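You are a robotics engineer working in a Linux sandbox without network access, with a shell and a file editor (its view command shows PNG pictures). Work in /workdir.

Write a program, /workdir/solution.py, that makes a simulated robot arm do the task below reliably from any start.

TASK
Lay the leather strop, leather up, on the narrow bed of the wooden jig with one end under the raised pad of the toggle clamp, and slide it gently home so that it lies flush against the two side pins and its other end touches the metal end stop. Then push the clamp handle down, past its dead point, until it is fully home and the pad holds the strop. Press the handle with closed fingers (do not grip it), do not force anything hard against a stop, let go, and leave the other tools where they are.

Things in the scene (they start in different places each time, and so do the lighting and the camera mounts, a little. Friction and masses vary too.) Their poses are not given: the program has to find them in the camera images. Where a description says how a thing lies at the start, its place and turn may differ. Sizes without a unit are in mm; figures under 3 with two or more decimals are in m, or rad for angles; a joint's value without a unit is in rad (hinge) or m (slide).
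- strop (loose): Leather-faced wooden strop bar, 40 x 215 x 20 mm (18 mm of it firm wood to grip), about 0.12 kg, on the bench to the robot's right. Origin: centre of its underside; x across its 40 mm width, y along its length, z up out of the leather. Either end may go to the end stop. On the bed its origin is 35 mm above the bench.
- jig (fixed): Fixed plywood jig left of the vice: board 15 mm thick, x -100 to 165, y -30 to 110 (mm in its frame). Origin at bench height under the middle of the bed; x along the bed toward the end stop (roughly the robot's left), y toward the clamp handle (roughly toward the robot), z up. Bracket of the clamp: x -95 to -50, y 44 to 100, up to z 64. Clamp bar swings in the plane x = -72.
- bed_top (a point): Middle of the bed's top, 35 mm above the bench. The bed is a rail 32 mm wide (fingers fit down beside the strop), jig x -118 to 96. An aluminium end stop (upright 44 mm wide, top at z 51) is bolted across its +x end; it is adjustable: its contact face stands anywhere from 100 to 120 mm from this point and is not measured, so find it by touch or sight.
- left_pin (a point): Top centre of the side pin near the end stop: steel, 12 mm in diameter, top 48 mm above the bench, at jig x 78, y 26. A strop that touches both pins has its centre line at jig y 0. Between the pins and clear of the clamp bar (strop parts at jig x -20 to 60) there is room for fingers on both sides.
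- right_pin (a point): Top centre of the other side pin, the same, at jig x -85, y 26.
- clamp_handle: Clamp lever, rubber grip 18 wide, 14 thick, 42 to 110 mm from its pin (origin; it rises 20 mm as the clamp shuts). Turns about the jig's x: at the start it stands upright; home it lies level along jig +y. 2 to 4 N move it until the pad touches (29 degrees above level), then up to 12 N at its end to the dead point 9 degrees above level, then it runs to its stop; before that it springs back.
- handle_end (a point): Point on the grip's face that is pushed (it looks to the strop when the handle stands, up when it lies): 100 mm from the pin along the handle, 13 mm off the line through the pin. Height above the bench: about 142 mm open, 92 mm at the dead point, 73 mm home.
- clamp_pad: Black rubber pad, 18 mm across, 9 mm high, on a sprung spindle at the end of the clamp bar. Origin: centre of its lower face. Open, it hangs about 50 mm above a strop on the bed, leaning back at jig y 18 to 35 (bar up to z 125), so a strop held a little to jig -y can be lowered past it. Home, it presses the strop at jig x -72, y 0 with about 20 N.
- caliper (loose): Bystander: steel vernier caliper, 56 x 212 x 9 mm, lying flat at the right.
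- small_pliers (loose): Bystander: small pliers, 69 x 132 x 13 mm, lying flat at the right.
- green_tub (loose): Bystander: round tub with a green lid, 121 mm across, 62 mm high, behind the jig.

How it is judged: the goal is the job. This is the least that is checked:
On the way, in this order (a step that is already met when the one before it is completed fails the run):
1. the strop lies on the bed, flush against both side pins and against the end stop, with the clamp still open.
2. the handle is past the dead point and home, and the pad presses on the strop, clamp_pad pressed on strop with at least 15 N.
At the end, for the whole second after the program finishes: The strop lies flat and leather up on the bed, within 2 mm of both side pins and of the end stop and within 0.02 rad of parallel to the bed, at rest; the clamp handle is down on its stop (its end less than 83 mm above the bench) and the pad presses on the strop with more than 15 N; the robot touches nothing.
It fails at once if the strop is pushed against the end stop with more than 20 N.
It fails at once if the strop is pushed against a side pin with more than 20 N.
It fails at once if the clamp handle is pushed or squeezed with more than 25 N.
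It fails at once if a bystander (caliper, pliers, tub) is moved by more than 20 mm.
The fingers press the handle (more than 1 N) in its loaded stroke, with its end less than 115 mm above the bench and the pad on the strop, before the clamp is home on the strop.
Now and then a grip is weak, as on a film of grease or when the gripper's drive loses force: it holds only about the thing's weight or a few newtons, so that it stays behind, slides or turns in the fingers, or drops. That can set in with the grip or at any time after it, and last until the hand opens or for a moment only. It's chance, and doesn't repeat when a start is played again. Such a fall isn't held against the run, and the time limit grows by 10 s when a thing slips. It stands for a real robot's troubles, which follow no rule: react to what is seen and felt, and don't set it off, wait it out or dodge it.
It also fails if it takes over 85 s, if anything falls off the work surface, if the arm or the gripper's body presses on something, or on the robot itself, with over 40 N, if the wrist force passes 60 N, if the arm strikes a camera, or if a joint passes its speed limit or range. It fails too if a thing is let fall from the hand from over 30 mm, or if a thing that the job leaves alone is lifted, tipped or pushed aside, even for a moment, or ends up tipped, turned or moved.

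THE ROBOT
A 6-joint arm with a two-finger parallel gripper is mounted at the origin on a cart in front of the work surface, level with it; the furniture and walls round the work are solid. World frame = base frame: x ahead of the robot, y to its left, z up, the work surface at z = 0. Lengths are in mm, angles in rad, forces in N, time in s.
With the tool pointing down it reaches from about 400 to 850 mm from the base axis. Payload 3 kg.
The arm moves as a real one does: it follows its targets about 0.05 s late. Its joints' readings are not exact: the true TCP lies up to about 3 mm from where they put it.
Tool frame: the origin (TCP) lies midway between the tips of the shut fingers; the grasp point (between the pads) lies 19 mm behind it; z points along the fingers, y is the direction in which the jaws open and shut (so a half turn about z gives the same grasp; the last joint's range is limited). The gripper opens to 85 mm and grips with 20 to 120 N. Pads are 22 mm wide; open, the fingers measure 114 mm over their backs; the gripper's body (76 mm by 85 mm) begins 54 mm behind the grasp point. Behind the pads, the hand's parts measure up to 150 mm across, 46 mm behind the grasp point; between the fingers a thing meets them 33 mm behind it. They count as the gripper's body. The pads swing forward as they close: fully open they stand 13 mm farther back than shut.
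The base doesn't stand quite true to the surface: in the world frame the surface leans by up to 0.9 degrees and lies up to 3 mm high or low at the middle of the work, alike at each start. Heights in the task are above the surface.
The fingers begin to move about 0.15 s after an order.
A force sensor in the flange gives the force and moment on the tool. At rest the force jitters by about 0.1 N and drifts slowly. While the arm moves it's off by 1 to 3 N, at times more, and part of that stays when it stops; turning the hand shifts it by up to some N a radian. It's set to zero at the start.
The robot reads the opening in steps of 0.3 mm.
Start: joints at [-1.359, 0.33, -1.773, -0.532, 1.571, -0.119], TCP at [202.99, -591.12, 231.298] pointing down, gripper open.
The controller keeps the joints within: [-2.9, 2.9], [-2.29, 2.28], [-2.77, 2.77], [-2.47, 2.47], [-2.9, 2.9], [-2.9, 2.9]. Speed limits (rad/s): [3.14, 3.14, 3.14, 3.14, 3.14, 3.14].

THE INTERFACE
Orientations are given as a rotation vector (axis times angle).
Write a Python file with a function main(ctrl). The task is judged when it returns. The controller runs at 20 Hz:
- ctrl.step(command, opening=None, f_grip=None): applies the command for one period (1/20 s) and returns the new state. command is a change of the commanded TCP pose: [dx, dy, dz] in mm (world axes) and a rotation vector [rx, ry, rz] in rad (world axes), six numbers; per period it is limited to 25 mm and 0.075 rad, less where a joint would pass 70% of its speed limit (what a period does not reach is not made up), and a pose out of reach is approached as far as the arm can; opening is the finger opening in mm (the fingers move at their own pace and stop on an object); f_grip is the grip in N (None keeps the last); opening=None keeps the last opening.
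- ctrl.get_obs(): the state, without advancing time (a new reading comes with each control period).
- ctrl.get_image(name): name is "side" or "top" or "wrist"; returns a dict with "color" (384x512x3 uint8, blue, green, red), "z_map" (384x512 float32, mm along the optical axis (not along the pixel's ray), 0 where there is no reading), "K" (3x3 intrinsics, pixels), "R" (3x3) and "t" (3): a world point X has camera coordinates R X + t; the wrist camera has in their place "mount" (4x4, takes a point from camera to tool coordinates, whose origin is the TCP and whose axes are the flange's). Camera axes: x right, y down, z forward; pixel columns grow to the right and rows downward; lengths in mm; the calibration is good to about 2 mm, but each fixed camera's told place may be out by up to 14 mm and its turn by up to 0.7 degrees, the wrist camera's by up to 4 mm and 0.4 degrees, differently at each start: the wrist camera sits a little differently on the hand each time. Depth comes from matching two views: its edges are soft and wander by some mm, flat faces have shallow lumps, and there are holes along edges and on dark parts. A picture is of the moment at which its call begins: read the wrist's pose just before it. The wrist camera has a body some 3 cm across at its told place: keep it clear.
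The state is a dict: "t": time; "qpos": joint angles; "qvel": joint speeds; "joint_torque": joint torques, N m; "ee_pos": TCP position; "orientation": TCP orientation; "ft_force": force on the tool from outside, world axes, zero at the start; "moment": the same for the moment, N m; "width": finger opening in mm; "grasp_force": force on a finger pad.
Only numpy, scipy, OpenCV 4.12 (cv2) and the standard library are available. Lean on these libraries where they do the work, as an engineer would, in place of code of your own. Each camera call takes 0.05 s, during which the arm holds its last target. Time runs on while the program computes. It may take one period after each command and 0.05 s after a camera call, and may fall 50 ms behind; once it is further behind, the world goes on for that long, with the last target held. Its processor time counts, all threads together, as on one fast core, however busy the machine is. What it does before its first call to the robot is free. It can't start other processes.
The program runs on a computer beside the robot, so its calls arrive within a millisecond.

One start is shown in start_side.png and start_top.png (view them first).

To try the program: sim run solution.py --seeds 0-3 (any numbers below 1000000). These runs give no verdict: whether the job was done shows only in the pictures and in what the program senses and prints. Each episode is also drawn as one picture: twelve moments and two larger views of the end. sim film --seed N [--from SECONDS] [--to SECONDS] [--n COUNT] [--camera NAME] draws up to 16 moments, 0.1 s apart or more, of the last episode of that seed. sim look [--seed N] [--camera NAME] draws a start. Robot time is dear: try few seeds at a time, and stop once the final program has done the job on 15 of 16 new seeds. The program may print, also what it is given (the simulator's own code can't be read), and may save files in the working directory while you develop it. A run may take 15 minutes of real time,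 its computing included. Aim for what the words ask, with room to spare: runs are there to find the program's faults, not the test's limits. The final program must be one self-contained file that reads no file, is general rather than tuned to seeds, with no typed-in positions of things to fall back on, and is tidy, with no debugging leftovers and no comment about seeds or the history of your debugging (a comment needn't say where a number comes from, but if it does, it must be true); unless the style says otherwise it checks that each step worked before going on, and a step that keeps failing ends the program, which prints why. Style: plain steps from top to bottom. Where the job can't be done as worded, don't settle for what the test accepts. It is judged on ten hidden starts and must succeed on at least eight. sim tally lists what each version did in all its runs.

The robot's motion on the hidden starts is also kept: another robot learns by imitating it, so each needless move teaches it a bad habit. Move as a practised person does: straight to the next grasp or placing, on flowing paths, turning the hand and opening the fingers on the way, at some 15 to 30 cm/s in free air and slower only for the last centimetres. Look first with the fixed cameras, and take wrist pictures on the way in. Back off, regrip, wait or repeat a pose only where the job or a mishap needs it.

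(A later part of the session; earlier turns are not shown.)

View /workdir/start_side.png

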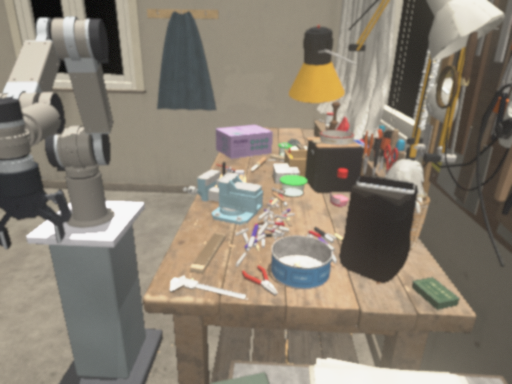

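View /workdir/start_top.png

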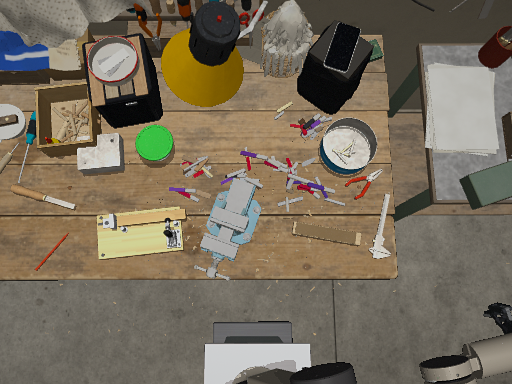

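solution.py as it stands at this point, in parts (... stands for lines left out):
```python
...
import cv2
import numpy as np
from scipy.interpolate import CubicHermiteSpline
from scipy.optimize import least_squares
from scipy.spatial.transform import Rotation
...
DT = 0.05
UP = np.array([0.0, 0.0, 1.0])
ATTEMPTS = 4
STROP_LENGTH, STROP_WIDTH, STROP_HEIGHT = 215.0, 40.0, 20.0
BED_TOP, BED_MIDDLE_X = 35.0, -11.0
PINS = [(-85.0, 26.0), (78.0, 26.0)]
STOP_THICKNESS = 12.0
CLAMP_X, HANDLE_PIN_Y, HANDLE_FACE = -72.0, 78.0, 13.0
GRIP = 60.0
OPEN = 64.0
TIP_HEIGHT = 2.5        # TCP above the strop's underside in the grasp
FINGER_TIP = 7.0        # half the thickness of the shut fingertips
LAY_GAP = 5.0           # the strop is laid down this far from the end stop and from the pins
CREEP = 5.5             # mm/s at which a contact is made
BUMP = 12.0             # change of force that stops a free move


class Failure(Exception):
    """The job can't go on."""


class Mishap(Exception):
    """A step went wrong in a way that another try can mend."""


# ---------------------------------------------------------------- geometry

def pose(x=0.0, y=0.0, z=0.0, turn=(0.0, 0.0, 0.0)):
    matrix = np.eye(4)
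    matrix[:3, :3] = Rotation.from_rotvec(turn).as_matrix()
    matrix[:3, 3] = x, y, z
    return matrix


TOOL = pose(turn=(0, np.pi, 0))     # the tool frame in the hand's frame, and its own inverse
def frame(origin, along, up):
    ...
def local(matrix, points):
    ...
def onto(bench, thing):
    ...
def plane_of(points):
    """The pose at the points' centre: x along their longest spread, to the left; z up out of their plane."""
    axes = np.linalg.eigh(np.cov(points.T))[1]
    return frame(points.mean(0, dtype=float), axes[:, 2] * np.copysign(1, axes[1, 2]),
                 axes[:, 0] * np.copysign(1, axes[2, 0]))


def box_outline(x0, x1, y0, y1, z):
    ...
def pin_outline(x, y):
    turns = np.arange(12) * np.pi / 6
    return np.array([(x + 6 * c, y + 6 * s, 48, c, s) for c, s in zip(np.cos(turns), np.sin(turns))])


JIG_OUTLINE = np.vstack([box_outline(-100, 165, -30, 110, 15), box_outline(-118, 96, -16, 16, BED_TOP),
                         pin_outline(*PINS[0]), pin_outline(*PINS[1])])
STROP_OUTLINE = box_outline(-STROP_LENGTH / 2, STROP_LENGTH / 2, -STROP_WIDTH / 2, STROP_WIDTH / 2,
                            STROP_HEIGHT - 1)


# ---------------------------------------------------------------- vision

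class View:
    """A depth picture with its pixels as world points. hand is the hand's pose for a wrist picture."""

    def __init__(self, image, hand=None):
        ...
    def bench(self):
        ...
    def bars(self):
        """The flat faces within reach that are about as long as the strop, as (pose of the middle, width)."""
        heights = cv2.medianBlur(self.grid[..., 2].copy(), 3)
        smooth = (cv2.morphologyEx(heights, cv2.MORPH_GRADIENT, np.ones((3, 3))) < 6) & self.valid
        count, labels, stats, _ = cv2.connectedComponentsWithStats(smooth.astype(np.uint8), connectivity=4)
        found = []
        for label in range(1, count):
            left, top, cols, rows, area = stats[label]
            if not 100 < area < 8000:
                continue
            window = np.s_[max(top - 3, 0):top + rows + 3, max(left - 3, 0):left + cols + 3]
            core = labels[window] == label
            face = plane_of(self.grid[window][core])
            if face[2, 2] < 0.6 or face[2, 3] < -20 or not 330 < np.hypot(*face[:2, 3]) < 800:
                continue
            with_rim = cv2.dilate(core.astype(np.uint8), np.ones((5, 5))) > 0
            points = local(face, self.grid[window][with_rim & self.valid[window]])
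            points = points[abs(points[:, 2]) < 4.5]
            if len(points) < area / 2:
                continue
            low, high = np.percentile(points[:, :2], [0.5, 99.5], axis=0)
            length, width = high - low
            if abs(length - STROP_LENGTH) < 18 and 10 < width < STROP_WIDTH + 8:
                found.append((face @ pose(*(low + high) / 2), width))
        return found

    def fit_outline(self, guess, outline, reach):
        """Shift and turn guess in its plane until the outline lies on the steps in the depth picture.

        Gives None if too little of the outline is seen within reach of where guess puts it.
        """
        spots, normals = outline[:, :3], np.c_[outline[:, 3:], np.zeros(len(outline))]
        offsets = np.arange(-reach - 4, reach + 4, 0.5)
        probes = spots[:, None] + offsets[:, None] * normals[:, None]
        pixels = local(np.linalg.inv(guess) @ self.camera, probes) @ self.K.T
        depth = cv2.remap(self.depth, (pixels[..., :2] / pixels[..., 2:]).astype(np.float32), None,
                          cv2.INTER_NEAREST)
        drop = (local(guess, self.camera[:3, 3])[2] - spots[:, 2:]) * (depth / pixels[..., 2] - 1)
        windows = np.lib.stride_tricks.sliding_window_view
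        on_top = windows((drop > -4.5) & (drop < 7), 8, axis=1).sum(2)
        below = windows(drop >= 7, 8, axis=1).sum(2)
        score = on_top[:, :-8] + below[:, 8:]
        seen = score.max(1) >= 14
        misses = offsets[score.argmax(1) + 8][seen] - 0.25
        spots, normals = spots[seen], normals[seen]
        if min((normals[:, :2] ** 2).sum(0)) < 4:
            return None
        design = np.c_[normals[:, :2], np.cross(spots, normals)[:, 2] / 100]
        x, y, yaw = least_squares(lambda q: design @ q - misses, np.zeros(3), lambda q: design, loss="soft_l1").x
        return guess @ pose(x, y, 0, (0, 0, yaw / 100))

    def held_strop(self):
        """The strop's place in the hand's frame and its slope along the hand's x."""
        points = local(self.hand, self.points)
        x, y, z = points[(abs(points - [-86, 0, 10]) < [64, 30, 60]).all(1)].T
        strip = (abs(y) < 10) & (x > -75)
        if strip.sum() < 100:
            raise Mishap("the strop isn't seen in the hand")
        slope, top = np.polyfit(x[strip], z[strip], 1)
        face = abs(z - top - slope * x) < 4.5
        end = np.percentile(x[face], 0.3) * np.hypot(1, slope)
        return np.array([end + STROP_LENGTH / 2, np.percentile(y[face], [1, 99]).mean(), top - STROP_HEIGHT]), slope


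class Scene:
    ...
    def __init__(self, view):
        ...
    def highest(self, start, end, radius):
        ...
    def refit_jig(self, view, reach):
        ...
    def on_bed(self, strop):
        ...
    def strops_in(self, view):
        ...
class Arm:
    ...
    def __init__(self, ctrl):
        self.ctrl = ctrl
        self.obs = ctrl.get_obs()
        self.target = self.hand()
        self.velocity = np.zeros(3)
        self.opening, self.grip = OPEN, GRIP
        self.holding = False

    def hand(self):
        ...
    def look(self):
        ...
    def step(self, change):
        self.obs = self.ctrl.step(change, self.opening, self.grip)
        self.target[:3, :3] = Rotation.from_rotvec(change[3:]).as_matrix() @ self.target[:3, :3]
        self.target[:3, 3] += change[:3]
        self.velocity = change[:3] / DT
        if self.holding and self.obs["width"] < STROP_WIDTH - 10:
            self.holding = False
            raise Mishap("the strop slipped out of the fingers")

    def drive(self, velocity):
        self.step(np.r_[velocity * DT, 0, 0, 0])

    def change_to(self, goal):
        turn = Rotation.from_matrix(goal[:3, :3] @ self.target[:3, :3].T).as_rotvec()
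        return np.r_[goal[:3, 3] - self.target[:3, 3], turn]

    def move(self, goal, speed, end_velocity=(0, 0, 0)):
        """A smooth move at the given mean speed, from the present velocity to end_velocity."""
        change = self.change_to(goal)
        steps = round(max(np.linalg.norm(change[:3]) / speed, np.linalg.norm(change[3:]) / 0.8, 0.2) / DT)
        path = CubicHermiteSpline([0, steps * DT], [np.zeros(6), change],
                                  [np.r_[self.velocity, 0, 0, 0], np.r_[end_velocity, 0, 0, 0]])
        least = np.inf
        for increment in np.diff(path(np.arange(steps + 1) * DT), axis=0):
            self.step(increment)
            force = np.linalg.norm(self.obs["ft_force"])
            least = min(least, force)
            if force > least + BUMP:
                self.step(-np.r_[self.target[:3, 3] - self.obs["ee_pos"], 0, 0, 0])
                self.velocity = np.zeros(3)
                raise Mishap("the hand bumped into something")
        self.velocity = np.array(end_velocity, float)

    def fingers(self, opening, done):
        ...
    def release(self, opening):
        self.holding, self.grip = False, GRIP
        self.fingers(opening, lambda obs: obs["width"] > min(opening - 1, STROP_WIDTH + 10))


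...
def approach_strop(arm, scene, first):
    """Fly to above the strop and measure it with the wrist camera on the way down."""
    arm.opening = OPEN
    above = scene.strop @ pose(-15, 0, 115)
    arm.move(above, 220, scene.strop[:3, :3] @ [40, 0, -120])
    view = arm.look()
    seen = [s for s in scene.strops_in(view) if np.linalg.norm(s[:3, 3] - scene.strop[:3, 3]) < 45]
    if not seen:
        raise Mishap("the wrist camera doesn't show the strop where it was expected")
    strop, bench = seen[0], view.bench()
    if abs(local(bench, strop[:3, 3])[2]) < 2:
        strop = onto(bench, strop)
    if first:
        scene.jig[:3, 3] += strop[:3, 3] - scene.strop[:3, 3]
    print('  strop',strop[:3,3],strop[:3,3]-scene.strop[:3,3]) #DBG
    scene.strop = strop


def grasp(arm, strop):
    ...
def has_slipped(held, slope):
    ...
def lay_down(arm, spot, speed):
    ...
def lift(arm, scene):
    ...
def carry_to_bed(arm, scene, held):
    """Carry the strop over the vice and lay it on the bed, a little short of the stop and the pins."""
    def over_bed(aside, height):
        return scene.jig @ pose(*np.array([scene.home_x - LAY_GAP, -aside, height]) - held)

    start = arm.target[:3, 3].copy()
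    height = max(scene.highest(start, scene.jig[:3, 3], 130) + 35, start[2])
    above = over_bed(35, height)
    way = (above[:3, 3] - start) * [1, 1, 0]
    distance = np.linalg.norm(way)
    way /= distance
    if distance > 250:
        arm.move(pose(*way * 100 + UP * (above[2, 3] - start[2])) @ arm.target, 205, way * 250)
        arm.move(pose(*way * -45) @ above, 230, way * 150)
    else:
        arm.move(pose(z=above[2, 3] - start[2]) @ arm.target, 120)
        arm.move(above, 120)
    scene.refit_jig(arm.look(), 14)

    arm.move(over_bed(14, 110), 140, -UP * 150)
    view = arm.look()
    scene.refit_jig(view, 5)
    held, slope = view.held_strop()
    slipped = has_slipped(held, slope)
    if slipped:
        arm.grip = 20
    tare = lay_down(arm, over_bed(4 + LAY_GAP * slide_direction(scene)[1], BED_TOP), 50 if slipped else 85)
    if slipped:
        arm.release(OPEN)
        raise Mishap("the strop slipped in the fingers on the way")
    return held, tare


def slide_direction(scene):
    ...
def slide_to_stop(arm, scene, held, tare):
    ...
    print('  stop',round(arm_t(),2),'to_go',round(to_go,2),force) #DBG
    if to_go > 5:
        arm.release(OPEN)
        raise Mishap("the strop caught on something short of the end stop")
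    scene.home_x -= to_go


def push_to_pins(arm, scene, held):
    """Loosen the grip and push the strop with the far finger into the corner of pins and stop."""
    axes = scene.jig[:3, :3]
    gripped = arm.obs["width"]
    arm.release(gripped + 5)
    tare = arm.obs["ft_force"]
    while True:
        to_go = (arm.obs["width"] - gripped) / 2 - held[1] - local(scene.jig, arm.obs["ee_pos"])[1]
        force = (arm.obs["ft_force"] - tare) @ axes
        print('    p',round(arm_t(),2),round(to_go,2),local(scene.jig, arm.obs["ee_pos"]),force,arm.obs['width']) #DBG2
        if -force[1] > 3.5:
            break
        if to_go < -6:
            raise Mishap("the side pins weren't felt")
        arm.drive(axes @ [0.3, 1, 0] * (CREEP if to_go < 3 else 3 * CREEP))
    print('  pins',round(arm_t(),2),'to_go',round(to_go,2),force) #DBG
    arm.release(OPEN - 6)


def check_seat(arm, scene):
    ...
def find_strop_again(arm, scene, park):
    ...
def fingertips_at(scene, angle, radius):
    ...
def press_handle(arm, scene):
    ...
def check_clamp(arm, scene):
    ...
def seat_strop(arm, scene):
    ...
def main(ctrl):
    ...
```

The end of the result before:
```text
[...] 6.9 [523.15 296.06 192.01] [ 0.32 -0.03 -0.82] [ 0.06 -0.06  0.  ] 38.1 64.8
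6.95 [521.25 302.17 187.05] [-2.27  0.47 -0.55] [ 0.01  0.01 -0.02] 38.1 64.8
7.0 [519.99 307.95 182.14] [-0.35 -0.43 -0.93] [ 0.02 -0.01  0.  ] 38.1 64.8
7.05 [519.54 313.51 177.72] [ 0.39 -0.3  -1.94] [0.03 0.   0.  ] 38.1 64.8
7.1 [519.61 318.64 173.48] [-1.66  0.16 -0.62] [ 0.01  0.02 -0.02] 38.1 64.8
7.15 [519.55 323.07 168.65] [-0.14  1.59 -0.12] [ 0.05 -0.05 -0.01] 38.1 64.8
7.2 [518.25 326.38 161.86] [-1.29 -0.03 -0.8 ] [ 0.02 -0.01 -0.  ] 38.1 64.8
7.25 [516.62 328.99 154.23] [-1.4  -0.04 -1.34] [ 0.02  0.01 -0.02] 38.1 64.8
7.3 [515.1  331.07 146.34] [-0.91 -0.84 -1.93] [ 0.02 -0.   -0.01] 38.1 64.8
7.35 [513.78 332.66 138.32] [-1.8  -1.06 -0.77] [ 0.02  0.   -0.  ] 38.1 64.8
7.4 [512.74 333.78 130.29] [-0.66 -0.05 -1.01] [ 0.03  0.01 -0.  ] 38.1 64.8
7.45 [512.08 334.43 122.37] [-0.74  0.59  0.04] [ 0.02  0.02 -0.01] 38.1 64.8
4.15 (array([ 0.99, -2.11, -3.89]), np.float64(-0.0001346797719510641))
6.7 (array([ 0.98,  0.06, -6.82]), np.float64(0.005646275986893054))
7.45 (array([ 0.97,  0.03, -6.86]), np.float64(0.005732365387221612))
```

```bash
cd /workdir; python3 - <<'E'
s=open('work.py').read()
def rep(a,b):
    global s
    assert s.count(a)==1,a
    s=s.replace(a,b)
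def fn(name,nxt,new):
    global s
    a=s.index(name);b=s.index(nxt,a);s=s[:a]+new+s[b:]
rep('''        misses = offsets[score.argmax(1) + 8][seen] - 0.25
''','''        rounding = 0.8 * pixels[:, 0, 2] / self.K[0, 0]     # a soft edge shows most of a pixel too far in
        misses = (offsets[score.argmax(1) + 8] - 0.25 + rounding)[seen]
''')
rep('''                            STROP_HEIGHT - 1)
''','''                            STROP_HEIGHT - 1)
STROP_OUTLINE = STROP_OUTLINE[STROP_OUTLINE[:, 3] < 1]      # the leading end can merge with the end stop
''')
rep("if abs(length - STROP_LENGTH) < 18 and","if -18 < length - STROP_LENGTH < 25 and")
rep('''        end = np.percentile(x[face], 0.3) * np.hypot(1, slope)
        return np.array([end + STROP_LENGTH / 2, np.percentile(y[face], [1, 99]).mean(), top - STROP_HEIGHT]), slope''',
'''        end = np.percentile(x[face & (abs(y) < 12)], 0.3) * np.hypot(1, slope)
        middle = np.percentile(y[face & (x > -48)], [1, 99]).mean()
        return np.array([end + STROP_LENGTH / 2, middle, top - STROP_HEIGHT]), slope''')
rep('''    if first:
        scene.jig[:3''','''    if not first:
        refined = view.fit_outline(strop, STROP_OUTLINE, 12)
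        strop = strop if refined is None else refined
    if first:
        scene.jig[:3''')
fn('def grasp','def carry_to_jig','''def close_on_strop(arm):
    """Grip the strop where the hand is; a grip that feels weak is let go and taken anew."""
    for _ in range(3):
        arm.fingers(0, lambda obs: obs["grasp_force"] > 0.8 * GRIP or obs["width"] < STROP_WIDTH - 10)
        if abs(arm.obs["width"] - STROP_WIDTH) > 5:
            raise Mishap("the fingers didn't close on the strop")
        if arm.obs["grasp_force"] > 0.8 * GRIP:
            arm.holding = True
            return
        arm.release(STROP_WIDTH + 10)
    raise Mishap("the grip stays weak")


def grasp(arm, strop):
    arm.move(strop @ pose(z=TIP_HEIGHT), 100)
    close_on_strop(arm)


def sits_well(held, slope):
    """Whether the strop is level enough in the hand and deep enough between the fingers."""
    print('  held',round(arm_t(),2),held,round(slope,3)) #DBG
    return abs(slope) < 0.04 and held[2] > -10


def lay_down(arm, spot, slope):
    """Lower the hand toward spot, creeping at the end, until the strop is felt to rest.

    A strop that hangs askew is lowered more slowly and turns level as its end meets the ground.
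    Gives the force reading from before the contact, or None if no gentle contact was felt.
    """
    down = -spot[:3, 2]
    askew = abs(slope) > 0.04
    try:
        if askew:
            arm.move(spot @ pose(z=5 + min(abs(slope), 0.6) * STROP_LENGTH / 2), 85, down * 20)
            arm.move(spot @ pose(z=1), 20, bump=2 * BUMP)
            return None
        arm.move(spot @ pose(z=2 + abs(slope) * STROP_LENGTH / 2), 85, down * CREEP)
    except Bump:
        if local(spot, arm.obs["ee_pos"])[2] > 11:
            raise
        return None
    arm.drive(down * CREEP)
    tare = arm.obs["ft_force"]
    while (tare - arm.obs["ft_force"]) @ down < 3:
        if local(spot, arm.obs["ee_pos"])[2] < -3:
            return None
        arm.drive(down * CREEP)
    print('  touch',round(arm_t(),2),local(spot,arm.obs['ee_pos']),arm.obs['ft_force']-tare) #DBG
    return tare


def lift(arm, scene):
    """Lift the strop and see that it came along well; if not, put it back."""
    arm.move(pose(z=75) @ arm.target, 125, UP * 210)
    held, slope = arm.look().held_strop()
    if not sits_well(held, slope):
        lay_down(arm, scene.strop @ pose(z=-held[2]), slope)
        arm.release(OPEN)
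        raise Mishap("the strop slipped in the fingers and was put back")
    arm.camera_shift += held[1]     # the jaws centre the strop


''')
fn('def lay_on_bed','def push_to_pins','''def lay_on_bed(arm, scene):
    """Lay the strop on the bed, a little short of the stop and the pins; regrip it there if it has slipped."""
    view = arm.look()
    scene.refit_jig(view, 5)
    held, slope = view.held_strop()
    spot = np.array([scene.home_x, -PIN_GAP, BED_TOP]) - LAY_GAP * slide_direction(scene) * [1, 1, 0]
    tare = lay_down(arm, scene.jig @ pose(*spot - held), slope)
    if tare is None or not sits_well(held, slope):
        print(f"{arm.obs['t']:.1f} s: the strop has slipped in the fingers, regripping it on the bed")
        arm.release(STROP_WIDTH + 10)
        arm.move(scene.jig @ pose(*spot - [held[0], held[1], -TIP_HEIGHT]), 30)
        tare = arm.obs["ft_force"]
        close_on_strop(arm)
    return held, tare


def slide_to_stop(arm, scene, held, tare):
    """Slide the strop along the bed until the end stop is felt.

    In a weak grip the strop stays at the stop unfelt while the fingers slide on; check_seat decides then.
    """
    axes = scene.jig[:3, :3]
    while True:
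        force = (arm.obs["ft_force"] - tare) @ axes
        to_go = scene.home_x - held[0] - local(scene.jig, arm.obs["ee_pos"])[0]
        print('    s',round(arm_t(),2),round(to_go,2),local(scene.jig, arm.obs["ee_pos"])+held,force) #DBG2
        friction = 0.3 * abs(force[2])
        if -force[0] > friction + (3 if to_go < 3.5 else 7):
            print('  stop',round(arm_t(),2),'to_go',round(to_go,2),force) #DBG
            if to_go < 3.5:
                scene.home_x -= to_go
            return
        if to_go < -4.5 or -force[1] > friction + 6:
            print(f"{arm.obs['t']:.1f} s: the end stop wasn't felt")
            return
        way = np.cross(UP, arm.target[:3, 3])
        arm.drive(way / (way @ axes[:, 0]) * CREEP)


''')
rep('''    if gaps.max() > 1.5:''','''    if gaps.max() > 1.3 or gaps[0] < -3:
        scene.home_x -= min(gaps[0], 0)''')
rep('''class Mishap(Exception):
    """A step went wrong in a way that another try can mend."""
''','''class Mishap(Exception):
    """A step went wrong in a way that another try can mend."""


class Bump(Mishap):
    """A free move met something."""
''')
rep('raise Mishap("the hand bumped','raise Bump("the hand bumped')
rep("def move(self, goal, speed, end_velocity=(0, 0, 0)):","def move(self, goal, speed, end_velocity=(0, 0, 0), bump=BUMP):")
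rep("least + BUMP","least + bump")
rep("self.opening, self.grip = OPEN, GRIP","self.opening = OPEN")
rep("self.opening, self.grip)","self.opening, GRIP)")
rep("self.holding, self.grip = False, GRIP","self.holding = False")
rep("[1, 5, 13, 18, 33, 50], [10, 40, 40, 27, 27, 75])","[0, 4, 13, 18, 25, 33, 48], [10, 40, 40, 17, 17, 45, 75])")
open('work.py','w').write(s)
E
cat > drop.py <<'E'

_step=Rec.step
def step(s,cmd,opening=None,f_grip=None):
    o=s.c.get_obs()
    if not hasattr(s,'tg') and o['grasp_force']>40: s.tg=o['t']
    if hasattr(s,'tg') and DROP<o['t']-s.tg<DROP+0.25 and opening==0: opening=41
    return _step(s,cmd,opening,f_grip)
Rec.step=step
E
cat > rundrop.sh <<'E'
# seed:delay ...
for a in "$@"; do sd=${a%:*}; (cat work.py dev.py drop.py; echo "DROP=${a#*:}") > d_$sd.py; echo "== drop $a"; sim run d_$sd.py --seeds $sd | grep -v '^        [psh]'; done
E
bash rundrop.sh 5:1.2 6:1.7 7:2.1 8:2.5 9:2.9 10:3.5
```

```text
== drop 5:1.2
seed 5: ran (32.78 s, 0.13 s of it while the program computed)
  peaks (forces smoothed over 0.04 s; joint_speed as a share of its limit): {'wrist_N': 8.93, 'joint_speed': 0.36}
  printed:
      strop [ 410.   -168.13    1.04] [ 0.76 -4.96 10.42]
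      held 4.38 [ 1.83  1.73 -3.63] 0.002
    5.5 s: the strop slipped out of the fingers
    15.1 s: the wrist camera doesn't show the strop where it was expected
    26.1 s: the wrist camera doesn't show the strop where it was expected
    stopped: the strop can't be found
    log 7 t 31.4833
seed 5 drawn, picture: /workdir/pics/film_17_5.png
1 run
== drop 6:1.7
seed 6: ran (36.38 s, 0.17 s of it while the program computed)
  peaks (forces smoothed over 0.04 s; joint_speed as a share of its limit): {'wrist_N': 11.03, 'joint_speed': 0.39}
  printed:
      strop [ 492.8  -230.26    4.68] [-1.29  2.03 -6.31]
      held 4.35 [ 1.35  1.98 -3.  ] 0.001
    6.0 s: the strop slipped out of the fingers
      strop [ 502.86 -117.3     3.74] [ 0.36  1.86 -3.32]
      held 14.91 [ 0.47 -0.04 -5.  ] 0.0
      jig [ 2.29 -7.09  3.74] -0.85
      jig [ 0.48 -0.26  0.09] -0.13
      touch 19.31 [-0.03 -0.23 -1.69] [-0.06  0.17  4.67]
      held 19.31 [ 0.15 -0.02 -5.11] 0.0
      stop 21.01 to_go -3.95 [-3.58 -1.    1.94]
      pins 21.61 to_go 0.18 [ 0.61 -4.87  2.3 ]
      jig [ 0.37 -0.32  0.15] 0.02
    gaps seen to the end stop and the side pins: [ 3.6 -0.5 -0.4] mm
    22.4 s: the strop isn't flush
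      strop [529.63 314.73  33.13] [-0.05 -6.59  0.14]
      jig [ 0.22 -0.02  0.1 ] -0.11
      touch 26.51 [-0.15 -0.18 -1.82] [-1.18 -0.47  3.73]
      held 26.51 [ 1.18 -0.16 -4.89] 0.003
      stop 27.21 to_go 3.17 [-10.37  -2.6    5.58]
      pins 28.21 to_go 0.01 [-0.35 -3.54 -0.43]
      jig [-0.    0.12 -0.1 ] 0.16
    gaps seen to the end stop and the side pins: [ 0.7 -0.4 -0.2] mm
    handle seen at -1.9 degrees above level
    done: the strop is clamped
    log 8 t 34.9583
seed 6 drawn, picture: /workdir/pics/film_18_6.png
1 run
== drop 7:2.1
seed 7: ran (26.4 s)
  peaks (forces smoothed over 0.04 s; joint_speed as a share of its limit): {'wrist_N': 16.93, 'joint_speed': 0.4}
  printed:
      strop [ 435.36 -210.52    4.65] [-4.33 -3.31  4.  ]
      held 4.2 [ 2.46 -0.58 -3.87] 0.001
    6.2 s: the strop slipped out of the fingers
      strop [634.27 126.13  16.72] [-0.31 -1.63  0.13]
      held 11.45 [ 0.56 -0.05 -3.07] -0.009
      jig [ 2.25 -5.39 -0.88] -0.46
      jig [ 0.35 -0.18 -0.27] -0.19
      touch 16.4 [ 0.04 -0.31 -0.34] [-0.62 -0.01  6.47]
      held 16.4 [ 0.12  0.02 -3.08] -0.009
      stop 17.75 to_go -1.52 [-9.08 -2.03 13.29]
      pins 18.5 to_go 0.48 [-1.04 -4.52  1.16]
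      jig [-0.1  -0.32 -0.21] 0.25
    gaps seen to the end stop and the side pins: [-0.1 -0.8 -1. ] mm
    handle seen at -2.4 degrees above level
    done: the strop is clamped
    log 9 t 25.1
seed 7 drawn, picture: /workdir/pics/film_19_7.png
1 run
== drop 8:2.5
seed 8: ran (13.17 s, 0.07 s of it while the program computed)
  peaks (forces smoothed over 0.04 s; joint_speed as a share of its limit): {'wrist_N': 6.41, 'joint_speed': 0.3}
  printed:
      strop [ 450.88 -205.88    3.73] [1.35 3.74 1.26]
      held 4.32 [ 1.98 -0.56 -3.5 ] 0.003
    6.7 s: the strop slipped out of the fingers
    stopped: the strop can't be found
    log 10 t 11.8667
seed 8 drawn, picture: /workdir/pics/film_20_8.png
1 run
== drop 9:2.9
seed 9: ran (15.1 s)
  peaks (forces smoothed over 0.04 s; joint_speed as a share of its limit): {'wrist_N': 40.07, 'joint_speed': 0.26}
  printed:
      strop [ 483.14 -241.59    4.24] [-13.7  -12.38  -0.17]
      held 4.35 [ 3.25  2.29 -3.78] 0.003
    7.2 s: the strop slipped out of the fingers
      strop [597.39 287.9   -2.86] [-0.07  0.9  -0.47]
    10.0 s: the hand bumped into something
      strop [597.52 288.    -2.87] [0.32 0.76 0.  ]
    11.9 s: the hand bumped into something
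      strop [597.51 288.08  -2.86] [ 0.38  0.95 -0.01]
    13.8 s: the hand bumped into something
    stopped: the strop could not be seated
    log 11 t 13.8
seed 9 drawn, picture: /workdir/pics/film_21_9.png
1 run
== drop 10:3.5
seed 10: ran (25.78 s, 0.78 s of it while the program computed)
  peaks (forces smoothed over 0.04 s; joint_speed as a share of its limit): {'wrist_N': 16.46, 'joint_speed': 0.38}
  printed:
      strop [ 425.85 -242.89    1.81] [ 4.48 -9.54  3.04]
      held 4.83 [ 1.8  -1.96 -3.74] 0.001
      jig [ 3.67  0.14 -4.99] 0.2
    8.2 s: the strop slipped out of the fingers
      strop [618.9  344.11  -4.21] [ 1.33  0.75 -0.27]
      held 11.98 [ 1.11  0.13 -3.16] 0.002
      jig [ 0.9  -0.24 -0.13] -0.02
      jig [ 0.16 -0.15  0.04] -0.21
      touch 15.68 [-0.32 -0.26 -0.37] [-1.78 -0.57  5.03]
      held 15.68 [ 1.1  -0.06 -3.25] 0.0
      stop 17.08 to_go -1.69 [-7.97 -2.13 15.61]
      pins 18.08 to_go -0.46 [-1.33 -4.03 -1.6 ]
      jig [ 0.32  0.14 -0.12] 0.24
    gaps seen to the end stop and the side pins: [ 0.8 -0.8 -0.7] mm
    handle seen at -2.0 degrees above level
    done: the strop is clamped
    log 12 t 24.4833
seed 10 drawn, picture: /workdir/pics/film_22_10.png
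1 run
```

```bash
cd /workdir; cat > sh2.py <<'E'
import pickle,cv2,numpy as np,sys
rows=[]
for a in sys.argv[1:]:
    r,t=a.split(':');d=pickle.load(open(f'/workdir/data/r{r}.pkl','rb'))
    S=[s for s in d['shots'] if s[1]['t']>float(t)][:3]
    L=[cv2.putText((s[2]['color'].copy() if s[0]=='wrist' else cv2.resize(s[2]['color'][120:330,110:390],(512,384),interpolation=2)),f"r{r} {s[1]['t']:.2f}",(5,20),0,.7,(0,255,255),2) for s in S]
    L+=[L[0]*0]*(3-len(L));rows.append(np.hstack(L))
cv2.imwrite('a.png',np.vstack(rows[:3]))
if rows[3:]:cv2.imwrite('b.png',np.vstack(rows[3:]))
E
python3 sh2.py 7:5.5 8:6 9:6.2 10:6.7 11:7.2 12:8.2
```

View /workdir/a.png

View /workdir/b.png

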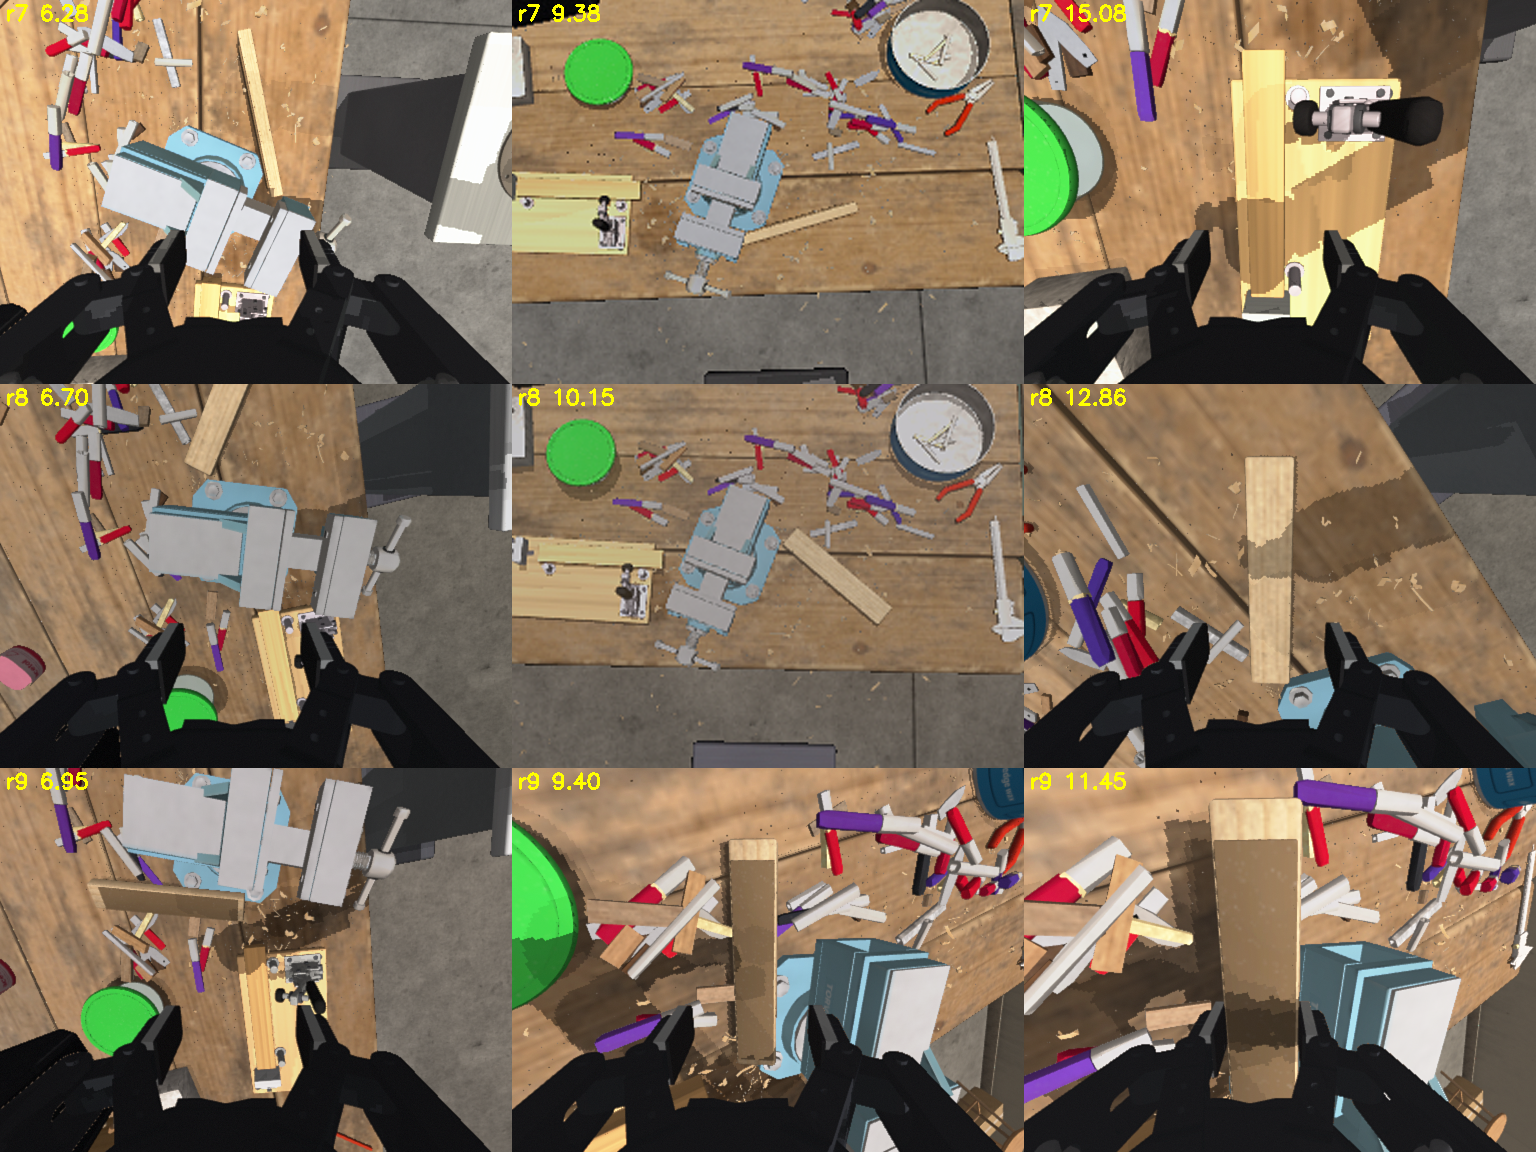

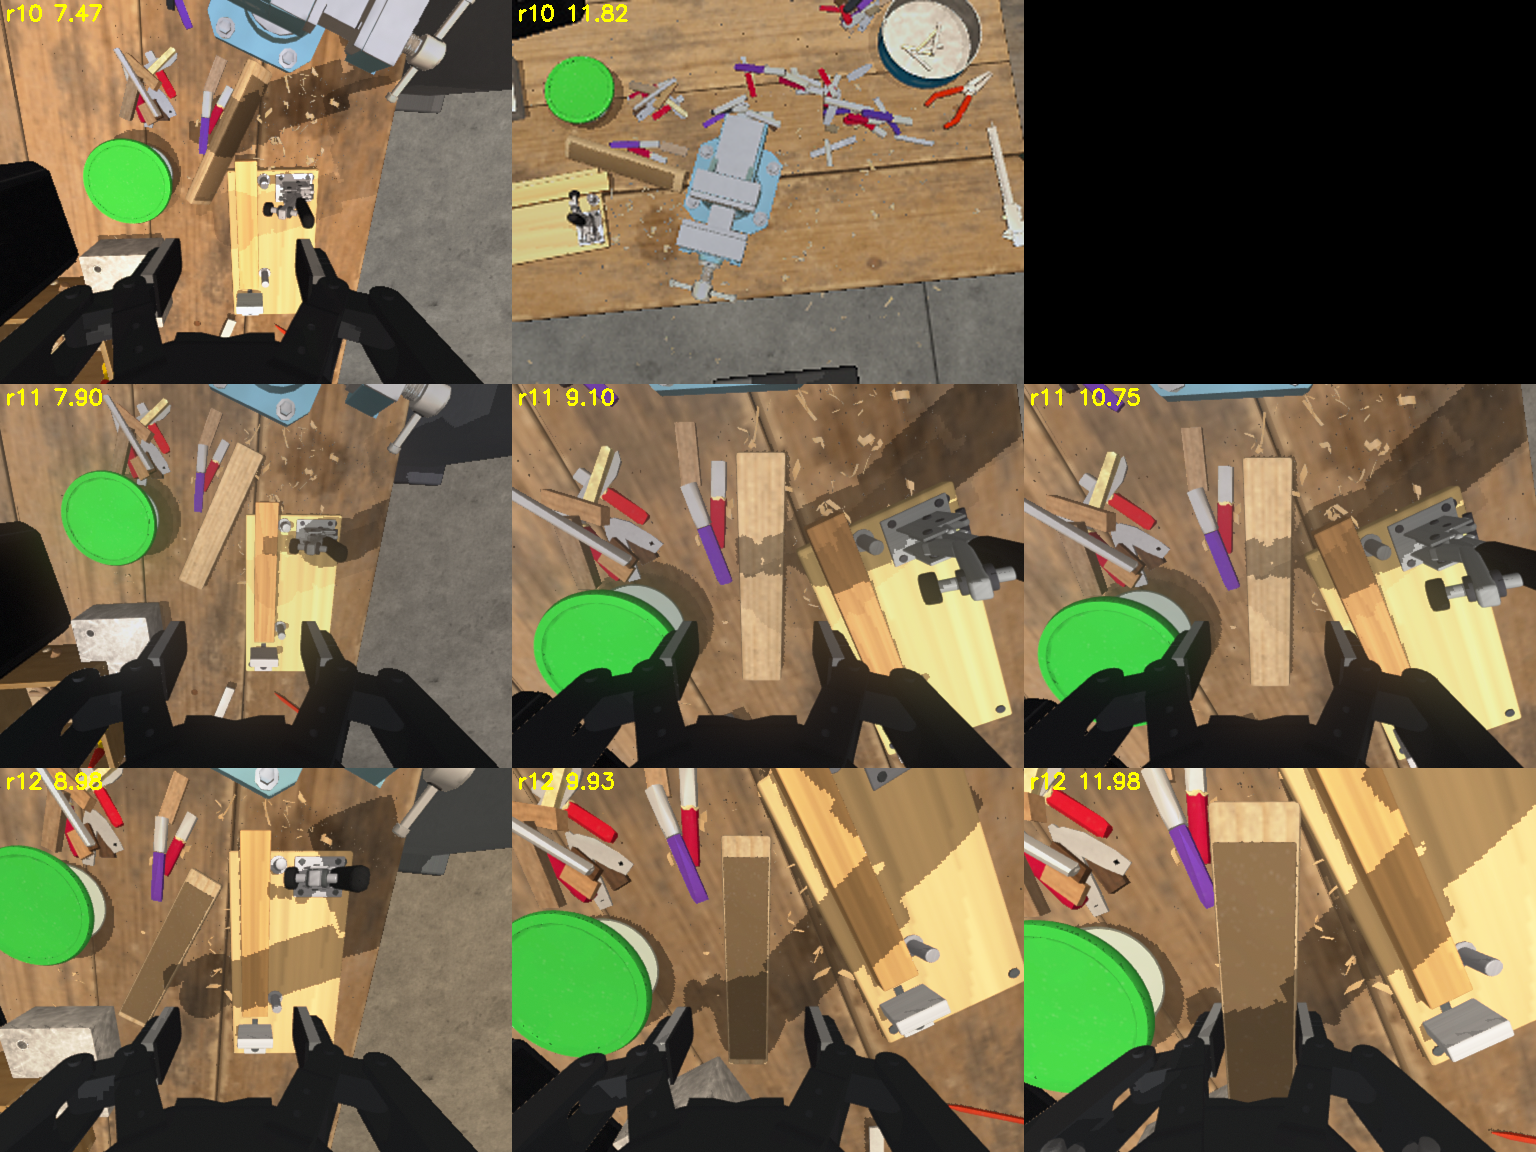

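```bash
cd /workdir; python3 - <<'E'
s=open('work.py').read()
def rep(a,b):
    global s
    assert s.count(a)==1,a
    s=s.replace(a,b)
rep('''        count, labels, stats''','''        if self.hand is not None:       # only the wrist camera is sharp enough to show creases
            smooth &= abs(heights - cv2.blur(heights, (3, 3))) < 0.6
        count, labels, stats''')
rep('''    """The pose at the points' centre: x along their longest spread, to the left; z up out of their plane."""
    axes = np.linalg.eigh(np.cov(points.T))[1]
    return frame(points.mean(0, dtype=float), axes[:, 2] * np.copysign(1, axes[1, 2]),
                 axes[:, 0] * np.copysign(1, axes[2, 0]))''','''    """The pose at the points' centre, z up out of their plane and x along their longest spread.

    x points leftward as seen from the robot's base, which keeps the last joint within its range.
    """
    centre = points.mean(0, dtype=float)
    normal, _, along = np.linalg.eigh(np.cov(points.T))[1].T
    leftward = Rotation.from_rotvec(UP * np.radians(102)).apply(centre * [1, 1, 0])
    return frame(centre, np.copysign(1, along @ leftward) * along, np.copysign(1, normal[2]) * normal)''')
open('work.py','w').write(s)
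E
cat > t7.py <<'E'
from work import *
import pickle,sys,glob
np.set_printoptions(precision=1,suppress=True,linewidth=200)
for r in (3,4,5,6,7,8,9,10,11,12):
  D=pickle.load(open(f'data/r{r}.pkl','rb'))
  for n,o,im in D['shots'][1:7]:
    if o['width']<50: continue
    v=View(im,pose(*o['ee_pos'],o['orientation'])@TOOL if n=='wrist' else None)
    for f,w in v.bars():
        P=local(f,v.points);P=P[(abs(P[:,1])<w/2-6)&(abs(P[:,2])<5)&(abs(P[:,0])<110)]
        m=abs(P[:,0])<85;c=np.polyfit(P[m,0],P[m,2],1);d=P[:,2]-np.polyval(c,P[:,0])
        e=[np.median(d[abs(P[:,0]-x)<4]) if (abs(P[:,0]-x)<4).any() else np.nan for x in(-98,-80,80,98)]
        print(r,n,round(o['t'],1),f[:3,3],f[:3,2].round(2),round(w,1),np.array(e),'dist',round(np.linalg.norm(v.camera[:3,3]-f[:3,3])))
E
python3 t7.py
```

```text
3 wrist 2.1 [ 492.4 -232.3   24. ] [0. 0. 1.] 37.6 [-1.9  0.  -0.1 -0.3] dist 277
3 wrist 12.2 [469.  339.6  54.9] [ 0. -0.  1.] 38.1 [-2.  -0.  -0.1 -0.1] dist 185
4 wrist 2.5 [ 504.6 -171.6   22.1] [0. 0. 1.] 38.2 [-2.   0.  -0.1 -0.1] dist 269
4 wrist 12.3 [549.7 380.2  52.3] [0. 0. 1.] 37.9 [-2.1 -0.   0.   0.1] dist 187
5 wrist 2.1 [ 421.6 -207.1   24. ] [0. 0. 1.] 38.3 [-2.1  0.1  0.1 -0.5] dist 252
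5 wrist 10.7 [499.3 340.8  53.7] [-0.  0.  1.] 42.0 [-0.3 -0.1  0.1 -3. ] dist 230
5 wrist 10.9 [499.2 341.4  53.8] [-0.  0.  1.] 42.6 [-0.2 -0.1  0.1 -2.8] dist 239
5 wrist 10.9 [362.8 365.1  -0.3] [-0.1  0.   1. ] 33.6 [-0.   0.1  0.1  0.6] dist 324
6 wrist 2.0 [ 456.6 -242.4   20.2] [0. 0. 1.] 37.9 [-1.9 -0.   0.1  0.1] dist 252
7 wrist 2.3 [ 410.2 -168.    20.9] [0. 0. 1.] 38.3 [-2.1  0.1 -0.1 -0.2] dist 253
7 wrist 6.3 [456.5 -37.5  50.2] [-0.  -0.1  1. ] 19.0 [-0.2 -0.  -0.3  0.3] dist 367
7 top 9.4 [526.8 345.4  19.1] [-0.  0.  1.] 42.2 [-1.7 -2.2  0.8 -1.5] dist 1442
7 wrist 15.1 [532.4 339.8  31.8] [-0. -0.  1.] 32.4 [-0.1 -0.1 -0.  -0.1] dist 230
Traceback (most recent call last):
  File "/workdir/t7.py", line 11, in <module>
    m=abs(P[:,0])<85;c=np.polyfit(P[m,0],P[m,2],1);d=P[:,2]-np.polyval(c,P[:,0])
                       ~~~~~~~~~~^^^^^^^^^^^^^^^^^
TypeError: expected non-empty vector for x
```

```bash
cd /workdir; sed -i 's/w\/2-6/w\/4/; s/for r in (3,4,5,6,7,8,9,10,11,12)/for r in (7,8,9,10,11,12)/' t7.py; python3 t7.py
```

```text
7 wrist 2.3 [ 410.2 -168.    20.9] [0. 0. 1.] 38.3 [-2.1  0.1 -0.1 -0.2] dist 253
7 wrist 6.3 [456.5 -37.5  50.2] [-0.  -0.1  1. ] 19.0 [-0.2 -0.  -0.2  0.3] dist 367
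7 top 9.4 [526.8 345.4  19.1] [-0.  0.  1.] 42.2 [-2.2 -2.   1.  -1.1] dist 1442
7 wrist 15.1 [532.4 339.8  31.8] [-0. -0.  1.] 32.4 [ 0.  -0.1 -0.  -0.1] dist 230
7 wrist 15.1 [557.1 348.3  10.9] [0.1 0.  1. ] 11.8 [ 0.1 -0.1 -0.2 -0.2] dist 255
7 wrist 15.9 [532.7 340.1  31.3] [0. 0. 1.] 30.6 [-0.1 -0.1 -0.3  0.2] dist 309
8 wrist 2.1 [ 492.9 -230.2   24.6] [0. 0. 1.] 38.2 [-2.1 -0.  -0.2 -0.2] dist 271
8 wrist 6.7 [528.5 289.6  35.3] [0. 0. 1.] 31.2 [ 0.  -0.3 -0.1 -0.3] dist 470
8 top 10.2 [ 501.8 -118.5   27. ] [-0.  0.  1.] 37.6 [-0.4  0.  -0.2 -0.2] dist 1413
8 top 10.2 [519.1 287.4  36.2] [-0.  0.  1.] 36.7 [-1.7 -1.6  0.1  0.4] dist 1422
8 wrist 12.9 [ 503.  -117.6   21.8] [0. 0. 1.] 39.1 [ 0.  -0.  -0.1 -0. ] dist 246
9 wrist 2.1 [ 435.4 -210.4   24.6] [0. 0. 1.] 38.3 [-2.1 -0.   0.  -0.1] dist 259
9 wrist 7.0 [637.  136.   34.7] [0.1 0.4 0.9] 38.6 [-1.8 -0.1  0.5 -1.7] dist 407
9 wrist 7.0 [535.2 325.3  35.7] [-0.  0.  1.] 36.9 [-0.2 -0.  -0.2  0.1] dist 436
9 wrist 9.4 [638.7 135.5  33.9] [0.1 0.5 0.9] 38.4 [-2.1 -0.1 -0.2 -0.4] dist 245
10 wrist 2.2 [ 451.1 -205.8   23.7] [0. 0. 1.] 37.9 [-1.9  0.  -0.  -0.2] dist 265
10 wrist 7.5 [553.4 388.9  33.6] [0. 0. 1.] 31.5 [ 0.   0.  -0.1 -0.1] dist 423
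10 top 11.8 [592.6 246.1  34.2] [-0.2  0.1  1. ] 24.2 [-3.4  0.4  1.2  1.7] dist 1420
10 top 11.8 [549.4 385.6  30.8] [0.1 0.  1. ] 41.9 [-2.4  0.6  0.3  0.7] dist 1442
11 wrist 2.2 [ 483.4 -241.3   24.1] [0. 0. 1.] 38.1 [-2.  -0.  -0.1 -0. ] dist 263
11 wrist 7.9 [597.6 287.3  17.6] [0. 0. 1.] 38.5 [-0.1 -0.  -0.1  0. ] dist 402
11 wrist 7.9 [525.3 362.6  34.4] [0. 0. 1.] 31.6 [0.2 0.1 0.2 0.2] dist 398
11 wrist 7.9 [543.4 384.6  14. ] [0. 0. 1.] 20.1 [ 0.3  0.  -0.3 -0.7] dist 424
11 wrist 9.1 [597.4 287.5  17.2] [0. 0. 1.] 39.3 [ 0.   0.1 -0.  -0. ] dist 245
11 wrist 10.8 [597.5 287.4  17.1] [0. 0. 1.] 39.3 [ 0.  -0.1  0.   0. ] dist 244
11 wrist 10.8 [400.8 508.9  -1.1] [0. 0. 1.] 47.9 [-0.1 -0.2 -0.2 -0.1] dist 415
11 wrist 11.0 [598.  288.5  17.1] [0. 0. 1.] 39.0 [ 0.  -0.  -0.2 -0.1] dist 244
12 wrist 2.7 [ 426.  -242.8   21.7] [0. 0. 1.] 37.5 [-2.  -0.  -0.  -0.2] dist 259
12 wrist 9.0 [512.  304.1  32. ] [0. 0. 1.] 31.3 [0.1 0.2 0.1 0.4] dist 311
12 wrist 9.0 [617.7 343.4  16.1] [0. 0. 1.] 38.0 [-2.   0.  -0.  -0.2] dist 349
12 wrist 9.9 [618.6 342.9  15.6] [0. 0. 1.] 38.5 [-1.9  0.1  0.1 -0.4] dist 243
```

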